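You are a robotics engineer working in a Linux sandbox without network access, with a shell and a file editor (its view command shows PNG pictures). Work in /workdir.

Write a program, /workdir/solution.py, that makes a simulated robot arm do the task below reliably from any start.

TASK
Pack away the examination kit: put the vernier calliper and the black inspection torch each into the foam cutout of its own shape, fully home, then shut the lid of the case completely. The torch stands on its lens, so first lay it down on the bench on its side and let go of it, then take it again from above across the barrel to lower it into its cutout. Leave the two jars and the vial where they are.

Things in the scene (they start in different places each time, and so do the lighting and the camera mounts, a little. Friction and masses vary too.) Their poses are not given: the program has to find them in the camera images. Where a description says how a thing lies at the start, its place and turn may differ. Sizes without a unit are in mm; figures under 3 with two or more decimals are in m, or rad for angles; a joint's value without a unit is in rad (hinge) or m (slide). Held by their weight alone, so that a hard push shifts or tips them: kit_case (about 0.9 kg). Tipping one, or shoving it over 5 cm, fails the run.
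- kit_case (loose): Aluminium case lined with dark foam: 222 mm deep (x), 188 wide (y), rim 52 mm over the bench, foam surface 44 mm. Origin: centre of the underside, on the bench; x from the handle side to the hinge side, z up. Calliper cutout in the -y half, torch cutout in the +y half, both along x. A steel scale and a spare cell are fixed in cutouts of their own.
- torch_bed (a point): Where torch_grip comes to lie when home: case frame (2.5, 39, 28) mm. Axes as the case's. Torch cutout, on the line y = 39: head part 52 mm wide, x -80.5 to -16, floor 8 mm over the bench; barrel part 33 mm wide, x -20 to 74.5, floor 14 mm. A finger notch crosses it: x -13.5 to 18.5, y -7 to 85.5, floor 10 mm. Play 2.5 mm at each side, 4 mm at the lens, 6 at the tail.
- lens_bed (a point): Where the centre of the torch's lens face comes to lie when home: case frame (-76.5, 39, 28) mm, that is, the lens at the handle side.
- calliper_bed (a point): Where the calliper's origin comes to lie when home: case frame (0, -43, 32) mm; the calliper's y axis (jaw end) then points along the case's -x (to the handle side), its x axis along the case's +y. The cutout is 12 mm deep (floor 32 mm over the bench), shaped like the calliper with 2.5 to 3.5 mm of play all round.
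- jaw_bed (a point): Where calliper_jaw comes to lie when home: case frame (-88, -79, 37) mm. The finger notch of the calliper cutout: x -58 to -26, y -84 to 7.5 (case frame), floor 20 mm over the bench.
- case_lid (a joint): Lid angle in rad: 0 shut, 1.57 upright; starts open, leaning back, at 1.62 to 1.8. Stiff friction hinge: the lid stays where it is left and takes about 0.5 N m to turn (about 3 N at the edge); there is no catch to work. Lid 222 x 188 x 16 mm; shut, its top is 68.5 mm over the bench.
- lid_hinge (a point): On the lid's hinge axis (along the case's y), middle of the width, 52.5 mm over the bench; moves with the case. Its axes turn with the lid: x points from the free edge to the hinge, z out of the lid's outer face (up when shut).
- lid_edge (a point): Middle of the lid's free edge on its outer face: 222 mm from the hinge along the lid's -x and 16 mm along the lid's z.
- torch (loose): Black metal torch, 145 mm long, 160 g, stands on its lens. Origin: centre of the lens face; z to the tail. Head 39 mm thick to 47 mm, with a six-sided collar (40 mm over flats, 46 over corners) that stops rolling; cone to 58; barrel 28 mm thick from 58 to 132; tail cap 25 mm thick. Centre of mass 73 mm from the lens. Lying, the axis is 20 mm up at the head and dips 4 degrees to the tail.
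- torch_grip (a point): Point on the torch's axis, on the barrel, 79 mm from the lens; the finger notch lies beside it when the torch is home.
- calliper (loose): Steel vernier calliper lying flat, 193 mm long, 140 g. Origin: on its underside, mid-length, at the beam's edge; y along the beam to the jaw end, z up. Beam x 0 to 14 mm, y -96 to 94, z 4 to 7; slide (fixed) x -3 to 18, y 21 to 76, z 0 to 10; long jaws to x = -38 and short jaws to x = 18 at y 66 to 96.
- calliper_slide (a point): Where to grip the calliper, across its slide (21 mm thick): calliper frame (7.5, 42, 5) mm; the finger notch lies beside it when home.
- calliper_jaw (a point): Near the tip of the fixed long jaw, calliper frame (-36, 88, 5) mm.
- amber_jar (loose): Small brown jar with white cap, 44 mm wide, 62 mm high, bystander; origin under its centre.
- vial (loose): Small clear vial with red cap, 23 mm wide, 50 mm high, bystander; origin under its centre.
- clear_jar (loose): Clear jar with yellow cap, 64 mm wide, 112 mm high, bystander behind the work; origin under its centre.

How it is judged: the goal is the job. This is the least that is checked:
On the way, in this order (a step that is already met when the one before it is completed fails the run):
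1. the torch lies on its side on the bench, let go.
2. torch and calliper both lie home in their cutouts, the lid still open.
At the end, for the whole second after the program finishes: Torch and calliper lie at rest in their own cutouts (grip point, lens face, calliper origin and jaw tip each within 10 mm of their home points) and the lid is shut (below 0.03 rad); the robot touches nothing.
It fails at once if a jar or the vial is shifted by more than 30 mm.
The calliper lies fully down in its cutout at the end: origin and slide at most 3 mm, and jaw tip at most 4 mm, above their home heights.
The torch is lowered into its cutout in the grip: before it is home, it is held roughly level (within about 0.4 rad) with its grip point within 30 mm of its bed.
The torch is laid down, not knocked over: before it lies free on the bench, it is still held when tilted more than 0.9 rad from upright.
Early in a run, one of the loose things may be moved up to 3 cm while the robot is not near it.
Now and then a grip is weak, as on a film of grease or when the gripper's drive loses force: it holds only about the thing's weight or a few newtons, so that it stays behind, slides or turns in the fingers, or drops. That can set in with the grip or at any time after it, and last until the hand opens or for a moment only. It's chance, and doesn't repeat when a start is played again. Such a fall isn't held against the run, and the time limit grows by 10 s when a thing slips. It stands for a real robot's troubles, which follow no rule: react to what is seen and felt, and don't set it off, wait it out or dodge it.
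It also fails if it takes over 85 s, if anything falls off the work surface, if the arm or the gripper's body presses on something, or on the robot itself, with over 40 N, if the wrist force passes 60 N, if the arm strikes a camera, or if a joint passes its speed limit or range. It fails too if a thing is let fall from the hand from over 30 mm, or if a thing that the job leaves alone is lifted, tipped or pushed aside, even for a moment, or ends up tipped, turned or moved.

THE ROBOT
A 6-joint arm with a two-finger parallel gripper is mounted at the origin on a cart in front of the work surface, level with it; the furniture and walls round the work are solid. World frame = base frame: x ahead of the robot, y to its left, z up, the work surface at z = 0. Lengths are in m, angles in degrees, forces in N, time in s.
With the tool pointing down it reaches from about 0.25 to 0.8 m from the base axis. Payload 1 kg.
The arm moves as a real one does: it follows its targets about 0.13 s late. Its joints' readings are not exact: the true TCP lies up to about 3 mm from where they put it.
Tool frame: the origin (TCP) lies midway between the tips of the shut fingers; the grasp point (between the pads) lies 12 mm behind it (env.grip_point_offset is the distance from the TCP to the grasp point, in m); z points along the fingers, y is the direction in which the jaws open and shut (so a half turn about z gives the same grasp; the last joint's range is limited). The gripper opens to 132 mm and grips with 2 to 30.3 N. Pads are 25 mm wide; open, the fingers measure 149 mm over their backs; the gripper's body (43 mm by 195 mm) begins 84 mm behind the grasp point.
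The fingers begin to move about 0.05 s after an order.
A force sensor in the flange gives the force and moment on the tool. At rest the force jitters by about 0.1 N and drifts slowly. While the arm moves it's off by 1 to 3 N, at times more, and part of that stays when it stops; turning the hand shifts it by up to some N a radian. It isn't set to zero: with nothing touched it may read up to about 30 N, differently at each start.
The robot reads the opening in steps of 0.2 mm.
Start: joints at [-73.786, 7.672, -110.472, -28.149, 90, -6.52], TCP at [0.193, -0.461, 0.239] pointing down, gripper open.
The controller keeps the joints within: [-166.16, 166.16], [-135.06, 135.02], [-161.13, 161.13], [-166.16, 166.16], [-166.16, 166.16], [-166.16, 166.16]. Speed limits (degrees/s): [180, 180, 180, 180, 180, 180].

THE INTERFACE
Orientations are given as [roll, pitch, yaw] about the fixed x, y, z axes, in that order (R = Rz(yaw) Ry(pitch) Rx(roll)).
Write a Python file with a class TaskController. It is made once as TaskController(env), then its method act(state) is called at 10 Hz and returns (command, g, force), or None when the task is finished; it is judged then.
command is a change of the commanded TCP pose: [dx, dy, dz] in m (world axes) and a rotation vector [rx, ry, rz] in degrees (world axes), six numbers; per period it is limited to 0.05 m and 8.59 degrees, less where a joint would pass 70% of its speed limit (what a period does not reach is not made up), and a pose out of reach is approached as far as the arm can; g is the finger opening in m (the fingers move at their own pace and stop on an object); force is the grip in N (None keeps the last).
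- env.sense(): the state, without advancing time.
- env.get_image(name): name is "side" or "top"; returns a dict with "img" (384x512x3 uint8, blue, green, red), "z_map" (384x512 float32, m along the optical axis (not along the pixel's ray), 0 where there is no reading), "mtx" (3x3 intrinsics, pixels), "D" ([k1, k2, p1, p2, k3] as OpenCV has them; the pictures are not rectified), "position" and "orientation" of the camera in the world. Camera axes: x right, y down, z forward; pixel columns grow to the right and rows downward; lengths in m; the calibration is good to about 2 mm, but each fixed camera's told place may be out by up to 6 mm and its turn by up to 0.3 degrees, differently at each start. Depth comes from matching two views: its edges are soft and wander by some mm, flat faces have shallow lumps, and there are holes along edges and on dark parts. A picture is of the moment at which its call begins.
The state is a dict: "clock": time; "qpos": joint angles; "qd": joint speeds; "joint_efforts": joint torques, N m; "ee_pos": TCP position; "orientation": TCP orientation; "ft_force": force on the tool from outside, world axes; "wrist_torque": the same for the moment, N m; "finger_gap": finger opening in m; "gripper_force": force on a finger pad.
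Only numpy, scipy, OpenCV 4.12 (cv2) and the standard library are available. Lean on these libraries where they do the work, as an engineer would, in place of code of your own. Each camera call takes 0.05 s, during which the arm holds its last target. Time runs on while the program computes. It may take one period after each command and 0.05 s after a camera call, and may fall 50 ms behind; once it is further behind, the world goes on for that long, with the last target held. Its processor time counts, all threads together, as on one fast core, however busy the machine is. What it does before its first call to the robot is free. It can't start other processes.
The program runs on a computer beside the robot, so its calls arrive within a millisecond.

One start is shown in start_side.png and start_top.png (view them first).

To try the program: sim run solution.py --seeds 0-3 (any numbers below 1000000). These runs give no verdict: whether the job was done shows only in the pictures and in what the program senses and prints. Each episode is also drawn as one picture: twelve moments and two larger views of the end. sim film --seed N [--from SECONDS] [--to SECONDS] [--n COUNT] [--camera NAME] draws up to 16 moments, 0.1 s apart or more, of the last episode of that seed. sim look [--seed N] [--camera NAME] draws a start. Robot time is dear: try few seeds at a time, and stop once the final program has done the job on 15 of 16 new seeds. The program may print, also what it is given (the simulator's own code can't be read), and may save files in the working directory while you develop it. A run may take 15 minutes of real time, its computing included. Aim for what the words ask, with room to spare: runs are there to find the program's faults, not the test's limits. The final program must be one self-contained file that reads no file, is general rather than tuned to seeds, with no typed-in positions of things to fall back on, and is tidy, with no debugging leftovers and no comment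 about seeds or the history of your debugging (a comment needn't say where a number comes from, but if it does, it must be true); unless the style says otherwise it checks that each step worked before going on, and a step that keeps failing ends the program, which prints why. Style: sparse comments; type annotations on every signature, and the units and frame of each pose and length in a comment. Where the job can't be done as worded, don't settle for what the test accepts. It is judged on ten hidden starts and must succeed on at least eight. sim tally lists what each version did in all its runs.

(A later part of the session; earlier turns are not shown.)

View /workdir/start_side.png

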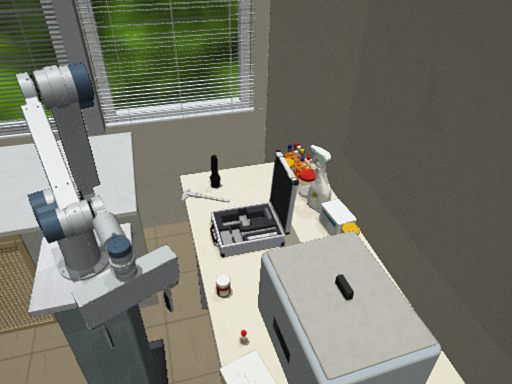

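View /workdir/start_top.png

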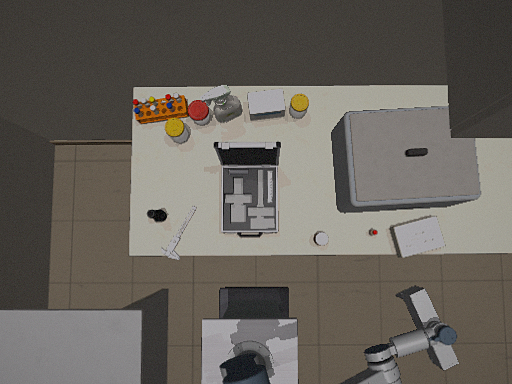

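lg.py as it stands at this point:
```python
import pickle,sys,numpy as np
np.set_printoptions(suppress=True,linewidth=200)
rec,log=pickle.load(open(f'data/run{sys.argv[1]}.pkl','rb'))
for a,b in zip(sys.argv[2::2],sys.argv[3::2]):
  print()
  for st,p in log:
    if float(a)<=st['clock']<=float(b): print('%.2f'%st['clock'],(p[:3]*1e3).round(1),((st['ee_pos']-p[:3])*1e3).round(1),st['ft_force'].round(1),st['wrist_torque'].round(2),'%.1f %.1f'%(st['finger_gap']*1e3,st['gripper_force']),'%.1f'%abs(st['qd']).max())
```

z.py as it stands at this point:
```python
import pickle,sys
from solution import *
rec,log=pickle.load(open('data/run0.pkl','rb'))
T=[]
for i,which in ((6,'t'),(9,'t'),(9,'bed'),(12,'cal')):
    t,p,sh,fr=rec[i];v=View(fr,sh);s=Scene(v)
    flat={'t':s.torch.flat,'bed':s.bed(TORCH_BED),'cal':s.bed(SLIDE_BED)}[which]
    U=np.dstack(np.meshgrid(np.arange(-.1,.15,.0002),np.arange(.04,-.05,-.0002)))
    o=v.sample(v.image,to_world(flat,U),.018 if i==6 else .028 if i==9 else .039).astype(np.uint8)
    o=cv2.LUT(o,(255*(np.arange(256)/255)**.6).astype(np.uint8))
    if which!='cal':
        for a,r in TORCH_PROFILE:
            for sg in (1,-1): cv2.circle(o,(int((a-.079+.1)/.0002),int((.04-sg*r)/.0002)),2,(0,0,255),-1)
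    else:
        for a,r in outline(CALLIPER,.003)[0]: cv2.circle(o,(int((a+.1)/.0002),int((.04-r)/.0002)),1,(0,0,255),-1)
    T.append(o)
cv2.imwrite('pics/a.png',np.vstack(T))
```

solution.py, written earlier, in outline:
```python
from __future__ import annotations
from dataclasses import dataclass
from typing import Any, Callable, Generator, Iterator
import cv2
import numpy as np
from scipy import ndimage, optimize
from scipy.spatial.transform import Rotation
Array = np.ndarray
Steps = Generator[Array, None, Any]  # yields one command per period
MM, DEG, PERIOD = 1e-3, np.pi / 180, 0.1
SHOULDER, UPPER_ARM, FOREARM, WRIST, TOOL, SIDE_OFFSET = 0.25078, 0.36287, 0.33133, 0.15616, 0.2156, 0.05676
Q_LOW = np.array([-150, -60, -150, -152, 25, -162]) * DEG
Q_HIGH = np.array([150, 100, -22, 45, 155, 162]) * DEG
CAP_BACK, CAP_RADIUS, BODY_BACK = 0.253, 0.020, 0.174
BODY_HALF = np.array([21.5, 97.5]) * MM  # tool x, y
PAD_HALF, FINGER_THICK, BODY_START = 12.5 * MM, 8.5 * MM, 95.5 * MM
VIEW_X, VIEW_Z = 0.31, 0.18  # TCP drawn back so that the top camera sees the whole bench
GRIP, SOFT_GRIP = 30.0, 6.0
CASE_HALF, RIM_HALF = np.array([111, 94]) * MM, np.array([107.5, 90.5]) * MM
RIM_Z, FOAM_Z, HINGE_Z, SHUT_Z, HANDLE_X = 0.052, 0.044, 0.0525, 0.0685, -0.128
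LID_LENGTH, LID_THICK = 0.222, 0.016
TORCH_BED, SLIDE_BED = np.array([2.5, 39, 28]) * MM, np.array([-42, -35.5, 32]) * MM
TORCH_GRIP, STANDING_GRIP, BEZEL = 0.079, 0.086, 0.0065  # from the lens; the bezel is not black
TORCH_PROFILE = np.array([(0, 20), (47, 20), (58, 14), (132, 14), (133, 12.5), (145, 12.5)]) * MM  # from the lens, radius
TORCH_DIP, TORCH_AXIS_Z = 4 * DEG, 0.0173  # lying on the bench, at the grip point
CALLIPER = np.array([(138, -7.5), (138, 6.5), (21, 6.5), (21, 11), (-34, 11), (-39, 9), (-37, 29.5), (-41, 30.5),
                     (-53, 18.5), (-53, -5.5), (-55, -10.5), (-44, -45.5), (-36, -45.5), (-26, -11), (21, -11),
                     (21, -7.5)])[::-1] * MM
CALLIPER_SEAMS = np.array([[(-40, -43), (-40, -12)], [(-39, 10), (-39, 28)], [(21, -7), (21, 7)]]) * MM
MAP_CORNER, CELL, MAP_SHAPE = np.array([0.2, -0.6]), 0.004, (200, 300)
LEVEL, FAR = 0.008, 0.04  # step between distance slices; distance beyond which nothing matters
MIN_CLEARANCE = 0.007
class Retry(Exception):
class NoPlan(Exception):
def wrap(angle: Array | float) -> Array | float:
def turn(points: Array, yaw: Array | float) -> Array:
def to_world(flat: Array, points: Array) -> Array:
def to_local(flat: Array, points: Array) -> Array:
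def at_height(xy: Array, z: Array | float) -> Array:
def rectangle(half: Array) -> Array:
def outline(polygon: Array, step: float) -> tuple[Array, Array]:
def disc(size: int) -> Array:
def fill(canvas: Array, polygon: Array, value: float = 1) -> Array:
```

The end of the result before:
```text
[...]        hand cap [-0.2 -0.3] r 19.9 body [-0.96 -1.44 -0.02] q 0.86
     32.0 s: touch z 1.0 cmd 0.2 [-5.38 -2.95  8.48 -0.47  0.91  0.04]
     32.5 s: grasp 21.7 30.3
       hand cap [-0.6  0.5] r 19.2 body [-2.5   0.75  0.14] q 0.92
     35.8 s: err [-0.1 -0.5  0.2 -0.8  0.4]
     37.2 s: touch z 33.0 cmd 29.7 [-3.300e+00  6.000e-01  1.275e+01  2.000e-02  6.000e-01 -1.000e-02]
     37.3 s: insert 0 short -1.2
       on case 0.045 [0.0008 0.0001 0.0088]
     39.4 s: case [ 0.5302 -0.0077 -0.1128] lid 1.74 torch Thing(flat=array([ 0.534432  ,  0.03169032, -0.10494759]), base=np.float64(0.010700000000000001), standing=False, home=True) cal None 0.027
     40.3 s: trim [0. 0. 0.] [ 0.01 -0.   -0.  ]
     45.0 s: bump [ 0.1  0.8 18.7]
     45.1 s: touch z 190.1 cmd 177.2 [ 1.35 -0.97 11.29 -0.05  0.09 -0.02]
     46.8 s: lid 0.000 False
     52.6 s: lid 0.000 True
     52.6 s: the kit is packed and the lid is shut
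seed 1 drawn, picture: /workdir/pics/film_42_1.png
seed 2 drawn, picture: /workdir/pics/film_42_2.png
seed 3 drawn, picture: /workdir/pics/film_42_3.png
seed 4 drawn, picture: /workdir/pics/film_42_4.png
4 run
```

```bash
cd /workdir; python3 lg.py 4 43 45.4 24 26.4 35.8 37.6; python3 lg.py 1 42.2 43.5; sim film --seed 4 --from 44 --to 51 --n 12
```

View /workdir/pics/film_42_4.png

```text

43.03 [710.6 -28.1 240.2] [21.7 -2.4 -9.3] [-2.5 -1.7 -1.8] [-0.05  0.01  0.  ] 0.4 0.0 13.1
43.13 [699.  -26.8 243.2] [ 24.9  -2.9 -13.9] [-2.8 -1.7 -2.7] [-0.04  0.05  0.  ] 0.4 0.0 27.6
43.23 [687.2 -25.5 245.7] [ 26.   -3.  -12.2] [-3.5 -1.9 -2.7] [-0.03  0.07 -0.  ] 0.4 0.0 28.9
43.33 [675.3 -24.1 247.6] [26.7 -3.  -9.9] [-0.7 -2.2 -5.1] [-0.08 -0.33  0.  ] 0.4 1.1 30.0
43.43 [663.2 -22.7 248.4] [26.9 -3.  -8.4] [-1.5 -2.1 -4. ] [-0.08 -0.32  0.  ] 0.4 1.1 29.9
43.53 [651.2 -21.4 249.1] [27.1 -3.1 -7. ] [-0.6 -2.5 -3.8] [-0.09 -0.34 -0.  ] 0.4 1.1 29.7
43.63 [639.2 -20.  248.2] [27.2 -3.1 -4.7] [-1.7 -1.3 -4. ] [-0.06 -0.32 -0.  ] 0.4 1.1 29.4
43.73 [627.2 -18.7 247.3] [27.2 -3.1 -3.1] [-0.1 -1.5 -3.5] [-0.07 -0.29  0.  ] 0.4 1.0 29.2
43.83 [615.3 -17.3 245. ] [27.2 -3.  -0.8] [ 0.3 -2.1 -2.9] [-0.09 -0.3   0.01] 0.4 1.1 28.7
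43.93 [603.6 -16.  242.4] [27.4 -3.1  1.8] [-0.4 -1.8 -1.2] [-0.07 -0.33  0.  ] 0.4 1.2 28.0
44.03 [592.  -14.7 239. ] [27.8 -3.1  4.8] [-0.3 -1.7  1.3] [-0.08 -0.34 -0.01] 0.4 1.4 27.8
44.13 [580.7 -13.4 234.7] [27.4 -3.1  6.9] [ 0.2 -2.2  0.7] [-0.09 -0.34  0.  ] 0.4 1.4 28.1
44.23 [569.6 -12.1 230.2] [26.9 -3.   8.2] [-0.5 -1.6 -0.6] [-0.08 -0.35  0.  ] 0.4 1.4 27.7
44.33 [559.  -10.9 224.4] [26.1 -2.9 10. ] [-1.1 -2.4  0.8] [-0.08 -0.31  0.  ] 0.4 1.3 27.2
44.43 [548.4  -9.7 218.5] [25.5 -2.9 11.4] [-1.1 -2.   0.2] [-0.08 -0.29  0.01] 0.4 1.3 26.6
44.53 [538.7  -8.6 211.4] [24.6 -2.8 13.3] [ 0.  -2.9  1.4] [-0.11 -0.5   0.  ] 0.4 1.6 25.7
44.63 [529.   -7.5 204.1] [24.  -2.7 15.1] [-0.2 -2.4  0.2] [-0.09 -0.43  0.  ] 0.4 1.4 25.6
44.73 [520.   -6.5 196.1] [22.8 -2.6 16.1] [-0.6 -2.1  0.2] [-0.1  -0.41  0.  ] 0.4 1.4 25.1
44.83 [511.5  -5.5 187.5] [21.6 -2.4 17.5] [-0.2 -1.6  0.5] [-0.1  -0.41  0.  ] 0.4 1.4 24.0
44.93 [503.3  -4.6 178.7] [20.7 -2.3 18.6] [-1.8 -2.   0.7] [-0.1  -0.41 -0.  ] 0.4 1.4 23.2
45.03 [503.3  -4.6 177.2] [12.8 -1.4 12.7] [-0.7 -1.3 18.6] [-0.17 -0.03  0.02] 0.4 9.8 28.4
45.13 [503.3  -4.6 190.1] [11.6 -1.4  0. ] [ 0.7 -2.2 29.9] [-0.23  0.05 -0.  ] 0.4 14.4 13.9
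45.23 [503.3  -4.6 201.3] [ 10.3  -1.2 -10.9] [ 0.1 -2.4 22.7] [-0.2  -0.03 -0.  ] 0.4 11.1 7.0
45.33 [503.3  -4.6 212.5] [  3.6  -0.5 -22.5] [ 1.1 -2.   0.7] [-0.12 -0.62  0.01] 0.4 1.9 22.5

24.06 [541.4  31.   55.1] [-0.  -0.5  2.9] [-3.7 -1.8 -2.7] [-0.04  0.09 -0.  ] 27.2 30.0 0.0
24.16 [541.4  31.   52.6] [ 0.1 -0.5  5.1] [-3.3 -1.9 -2.7] [-0.04  0.1  -0.  ] 27.2 30.0 2.0
24.26 [541.4  31.   50. ] [ 0.2 -0.5  5.9] [-3.5 -1.4 -3.3] [-0.04  0.08 -0.01] 27.2 30.0 3.5
24.36 [541.4  31.   47.5] [ 0.2 -0.5  5.8] [-3.3 -1.4 -3.8] [-0.03  0.09 -0.01] 27.2 30.0 3.9
24.46 [541.4  31.   44.9] [ 0.3 -0.5  5.8] [-2.9 -1.5 -3.5] [-0.04  0.07 -0.  ] 27.2 30.0 4.1
24.56 [541.4  31.   42.4] [ 0.  -0.5  5.7] [-3.2 -1.3 -3.2] [-0.05  0.08  0.  ] 27.2 30.0 3.8
24.66 [541.4  31.   39.8] [-0.  -0.5  5.6] [-3.1 -0.9 -2.8] [-0.03  0.07 -0.  ] 27.2 30.0 4.0
24.76 [541.4  31.   37.3] [ 0.  -0.5  5.7] [-2.4 -1.4 -3. ] [-0.03  0.07  0.  ] 27.2 30.0 3.9
24.86 [541.4  31.   34.7] [ 0.  -0.5  5.7] [-3.8 -2.  -2.9] [-0.04  0.08 -0.  ] 27.2 30.0 3.7
24.96 [541.4  31.   32.1] [-0.  -0.5  5.7] [-3.9 -2.  -3.7] [-0.04  0.09 -0.01] 27.2 30.0 3.9
25.06 [541.4  31.   29.6] [-0.  -0.5  5.7] [-3.1 -1.9 -3.1] [-0.04  0.08 -0.  ] 27.2 30.0 3.9
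25.16 [541.4  31.   27. ] [-0.  -0.2  5.7] [-2.8 -1.5 -3.2] [-0.03  0.07 -0.  ] 27.2 30.0 3.8
25.26 [541.4  31.   24.5] [-0.1 -0.   5.7] [-4.1 -1.4 -3.1] [-0.04  0.11 -0.01] 27.2 30.0 3.8
25.36 [541.4  31.   21.9] [-0.2  0.   5.6] [-3.4 -1.7 -2.9] [-0.04  0.08 -0.  ] 27.2 30.0 3.8
25.46 [541.4  31.   19.4] [-0.3  0.   5.6] [-3.1 -1.6 -3.7] [-0.04  0.07 -0.  ] 27.2 30.0 3.9
25.56 [541.4  31.   16.8] [-0.4  0.   5.5] [-3.2 -2.  -3.5] [-0.04  0.08  0.  ] 27.2 30.0 3.9
25.66 [541.4  31.   14.3] [-0.5  0.   5.4] [-3.5 -1.4 -3.3] [-0.03  0.07 -0.  ] 27.2 30.0 4.0
25.76 [541.4  31.   17.4] [-0.4  0.   0. ] [-8.9 -1.8  9.5] [-0.05  1.09 -0.06] 27.2 30.0 7.6
25.86 [541.4  31.   17.4] [ 0.8 -0.  -0.1] [-7.6 -1.3 13. ] [-0.03  0.95 -0.12] 27.2 30.0 0.1
25.96 [541.4  31.   17.4] [ 0.4 -0.1 -0.5] [-2.  -1.  -1.5] [-0.07 -0.07 -0.01] 32.4 0.4 1.8
26.06 [541.4  31.   17.4] [-0.2 -0.2 -0.9] [-1.7 -1.8 -1.8] [-0.17 -0.21 -0.02] 41.8 0.8 1.4
26.16 [541.4  31.   17.4] [-0.5 -0.1 -1.1] [-1.1 -0.4 -0.2] [ 0.06 -0.28  0.02] 42.9 0.9 0.6
26.26 [541.4  31.   34.9] [ -0.6  -0.1 -18.6] [-0.7 -1.1  0.3] [ 0.01 -0.32  0.04] 43.1 1.1 0.4
26.36 [541.4  31.   52.8] [ -2.1  -0.1 -36.1] [-4.  -1.4 -4.4] [-0.03 -0.03  0.02] 43.1 0.3 16.8

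35.82 [486.6 -39.   48.7] [-0.1 -0.5  1.7] [-3.5 -1.5 -3.2] [-0.03  0.11 -0.  ] 21.7 30.0 0.1
35.92 [486.6 -39.   47.3] [ 0.1 -0.5  3.1] [-3.6 -1.4 -3.5] [-0.03  0.13 -0.01] 21.7 30.0 1.3
36.02 [486.6 -39.   45.8] [ 0.1 -0.5  3.5] [-3.2 -2.  -3.2] [-0.03  0.1  -0.  ] 21.7 30.0 2.4
36.12 [486.6 -39.   44.3] [ 0.1 -0.5  3.4] [-3.3 -1.1 -3.9] [-0.02  0.1  -0.  ] 21.7 30.0 2.7
36.22 [486.6 -39.   42.9] [ 0.1 -0.5  3.4] [-3.2 -1.6 -3.8] [-0.03  0.09 -0.  ] 21.7 30.0 2.7
36.32 [486.6 -39.   41.4] [ 0.2 -0.6  3.4] [-3.5 -1.3 -3.3] [-0.03  0.11 -0.01] 21.7 30.0 2.5
36.42 [486.6 -39.   39.9] [ 0.3 -0.6  3.4] [-3.3 -1.9 -3.1] [-0.04  0.1   0.  ] 21.7 30.0 2.6
36.52 [486.6 -39.   38.5] [ 0.3 -0.6  3.5] [-3.5 -1.6 -3.5] [-0.04  0.12 -0.  ] 21.7 30.0 2.6
36.62 [486.6 -39.   37. ] [ 0.4 -0.6  3.5] [-3.5 -1.7 -3. ] [-0.04  0.1   0.  ] 21.7 30.0 2.6
36.72 [486.6 -39.   35.5] [ 0.4 -0.7  3.5] [-3.6 -1.6 -4. ] [-0.03  0.11 -0.  ] 21.7 30.0 2.7
36.82 [486.6 -39.   34.1] [ 0.4 -0.7  3.6] [-3.8 -1.5 -3.1] [-0.04  0.11 -0.  ] 21.7 30.0 2.5
36.92 [486.6 -39.   32.6] [ 0.5 -0.5  3.6] [-3.  -1.1 -3.4] [-0.04  0.1   0.  ] 21.7 30.0 2.6
37.02 [486.6 -39.   31.1] [ 0.5 -0.3  3.6] [-3.  -1.4 -3.4] [-0.03  0.1  -0.  ] 21.7 30.0 2.6
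37.12 [486.6 -39.   29.7] [ 0.5 -0.1  3.6] [-3.3 -2.1 -4. ] [-0.03  0.1  -0.  ] 21.7 30.0 2.6
37.22 [486.6 -39.   33. ] [ 1.6 -0.3  0. ] [-6.7 -0.9  9.3] [-0.01  0.7  -0.01] 21.7 30.0 3.9
37.32 [486.6 -39.   33. ] [ 2.1 -0.4 -0. ] [-7.  -1.4 12. ] [-0.02  0.82 -0.02] 21.7 30.0 0.0
37.42 [486.6 -39.   33. ] [ 1.1 -0.2 -0.8] [-3.5 -0.8 -1.6] [-0.    0.09  0.  ] 26.9 0.0 5.3
37.52 [486.6 -39.   33. ] [ 0.3 -0.1 -1.4] [-3.4 -2.  -1.7] [-0.04  0.09  0.  ] 36.4 0.0 1.4

42.28 [583.2 216.9   2.3] [-0.1  0.2 -1.2] [-4.6  0.2  4.2] [-0.35  0.85 -0.09] 46.0 3.0 0.1
42.38 [583.2 216.9   2.3] [-0.1  0.2 -1.2] [-5.3  0.1  5.4] [-0.43  1.01 -0.12] 46.0 3.4 0.0
42.48 [583.2 216.9   2.3] [-0.   0.2 -1.2] [-5.9  0.2  5.2] [-0.43  1.   -0.12] 46.0 3.4 0.0
42.58 [583.2 216.9   2.3] [ 0.2 -0.  -1.2] [ 0.5  1.5 -0.9] [-0.04 -0.05  0.02] 40.7 0.2 0.2
42.68 [583.2 216.9   2.3] [ 0.1 -0.  -1.2] [-0.   1.1 -0.8] [-0.09  0.03  0.06] 21.7 30.0 0.8
42.78 [583.2 216.9  10.7] [ 0.1 -0.1 -9.6] [ 0.8  1.  -0.9] [ 0.01 -0.07  0.02] 21.7 29.9 0.2
42.88 [583.2 216.9  19.1] [ -0.6  -0.3 -17.8] [ 0.1  1.2 -4.1] [-0.02  0.03  0.02] 21.9 8.8 7.8
42.98 [583.2 216.9  26.9] [ -0.3  -0.2 -19.8] [ 0.2  1.3 -3.5] [0.01 0.05 0.03] 21.9 7.3 10.5
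43.08 [583.2 216.9  31.1] [  1.3   0.3 -13.7] [ 0.5  0.9 -2.5] [-0.02  0.03  0.02] 5.9 0.0 11.8
43.18 [583.2 216.9  42.3] [  2.1   0.5 -16. ] [ 0.8  2.4 -1.7] [-0.01  0.02  0.03] 0.7 0.0 8.7
43.28 [583.2 216.9  53.5] [  1.    0.2 -21.8] [-0.1  1.9 -2.6] [-0.01  0.03  0.02] 5.7 0.0 10.5
43.38 [583.2 216.9  63.9] [  0.   -0.1 -24.1] [-0.   1.6 -2.2] [-0.01  0.04  0.02] 26.7 0.0 12.8
43.48 [583.2 216.9  69.5] [ -0.1  -0.1 -18.7] [ 1.   1.8 -1.8] [-0.01  0.03  0.02] 46.0 0.0 13.5
picture: /workdir/pics/part_0_4.png
```

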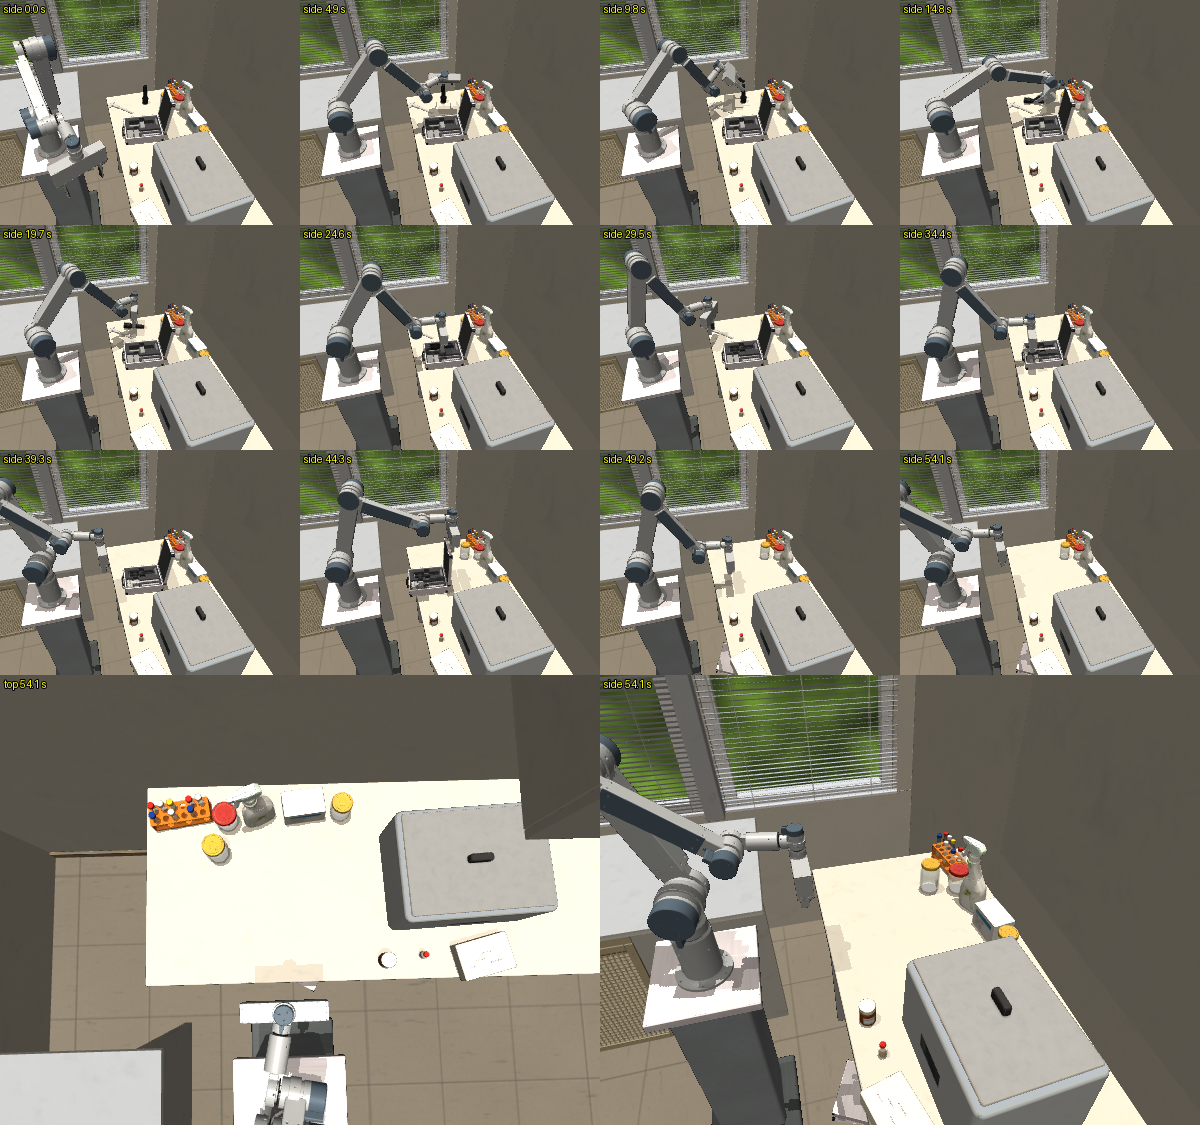

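```bash
cd /workdir; sim film --seed 2 --from 39.8 --to 42.2 --n 6; sim tally; cat > z.py <<'E'
import pickle,glob
from solution import *
A=[]
for f in sorted(glob.glob('data/g*.pkl')):
    d=pickle.load(open(f,'rb'));s=Scene(View(d['top'],np.zeros(2)));v=s.view
    al,ac=np.meshgrid(np.arange(-.02,.03,.0005),np.arange(-.11,.11,.0005))
    x,z=lid_point(s.lid,LID_LENGTH,al)
    uv=v.project(at_height(to_world(s.case,np.stack([x,ac],-1)),z)).astype(np.float32)
    A.append(cv2.remap(v.grey,uv,None,cv2.INTER_LINEAR))
    p=A[-1][170:270].mean(0);g=np.gradient(p);print('%.3f inner edge %.1f'%(s.lid,al[0,g[:65].argmax()]*1e3),end=' | ')
cv2.imwrite('pics/a.png',cv2.resize(np.hstack([np.mean(A,0)]+A[:7]),None,fx=2,fy=2).astype(np.uint8))
E
python3 z.py
```

View /workdir/pics/part_0_4.png

View /workdir/pics/a.png

```text
picture: /workdir/pics/part_1_2.png
version 1, grab.py: 6 runs, on seeds 0-5; peak wrist force 0 N, highest fall 0 mm, largest shift of a thing to be left alone 0 mm
version 2, explore.py: 1 runs, on seeds 5; peak wrist force 12 N, highest fall 0 mm, largest shift of a thing to be left alone 0 mm
version 3, grab.py: 30 runs, on seeds 0-29; peak wrist force 0 N, highest fall 0 mm, largest shift of a thing to be left alone 0 mm
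version 4, dev.py: 1 runs, on seeds 0; peak wrist force 43 N, highest fall 0 mm, largest shift of a thing to be left alone 0 mm
version 5, dev.py: 4 runs, on seeds 1-4; peak wrist force 33 N, highest fall 778 mm, largest shift of a thing to be left alone 0 mm
The program as it stands hasn't run.
1.771 inner edge -1.5 | 1.678 inner edge -1.0 | 1.724 inner edge 0.5 | 1.631 inner edge 2.0 | 1.742 inner edge -3.5 | 1.626 inner edge 0.5 | 1.817 inner edge -4.5 | 1.671 inner edge -0.5 | 1.783 inner edge -1.5 | 1.759 inner edge -3.0 | 1.718 inner edge -2.5 | 1.652 inner edge -1.5 | 1.706 inner edge -6.0 | 1.631 inner edge 0.5 | 1.754 inner edge -4.0 | 1.720 inner edge 1.0 | 1.737 inner edge -2.0 | 1.658 inner edge 0.0 | 1.797 inner edge -1.5 | 1.680 inner edge -1.5 | 1.705 inner edge -2.0 | 1.733 inner edge 0.5 | 1.688 inner edge 3.0 | 1.741 inner edge -2.0 | 1.735 inner edge -3.0 | 1.632 inner edge -2.0 | 1.757 inner edge 1.5 | 1.797 inner edge -2.0 | 1.629 inner edge -0.5 | 1.651 inner edge -1.5 |
```

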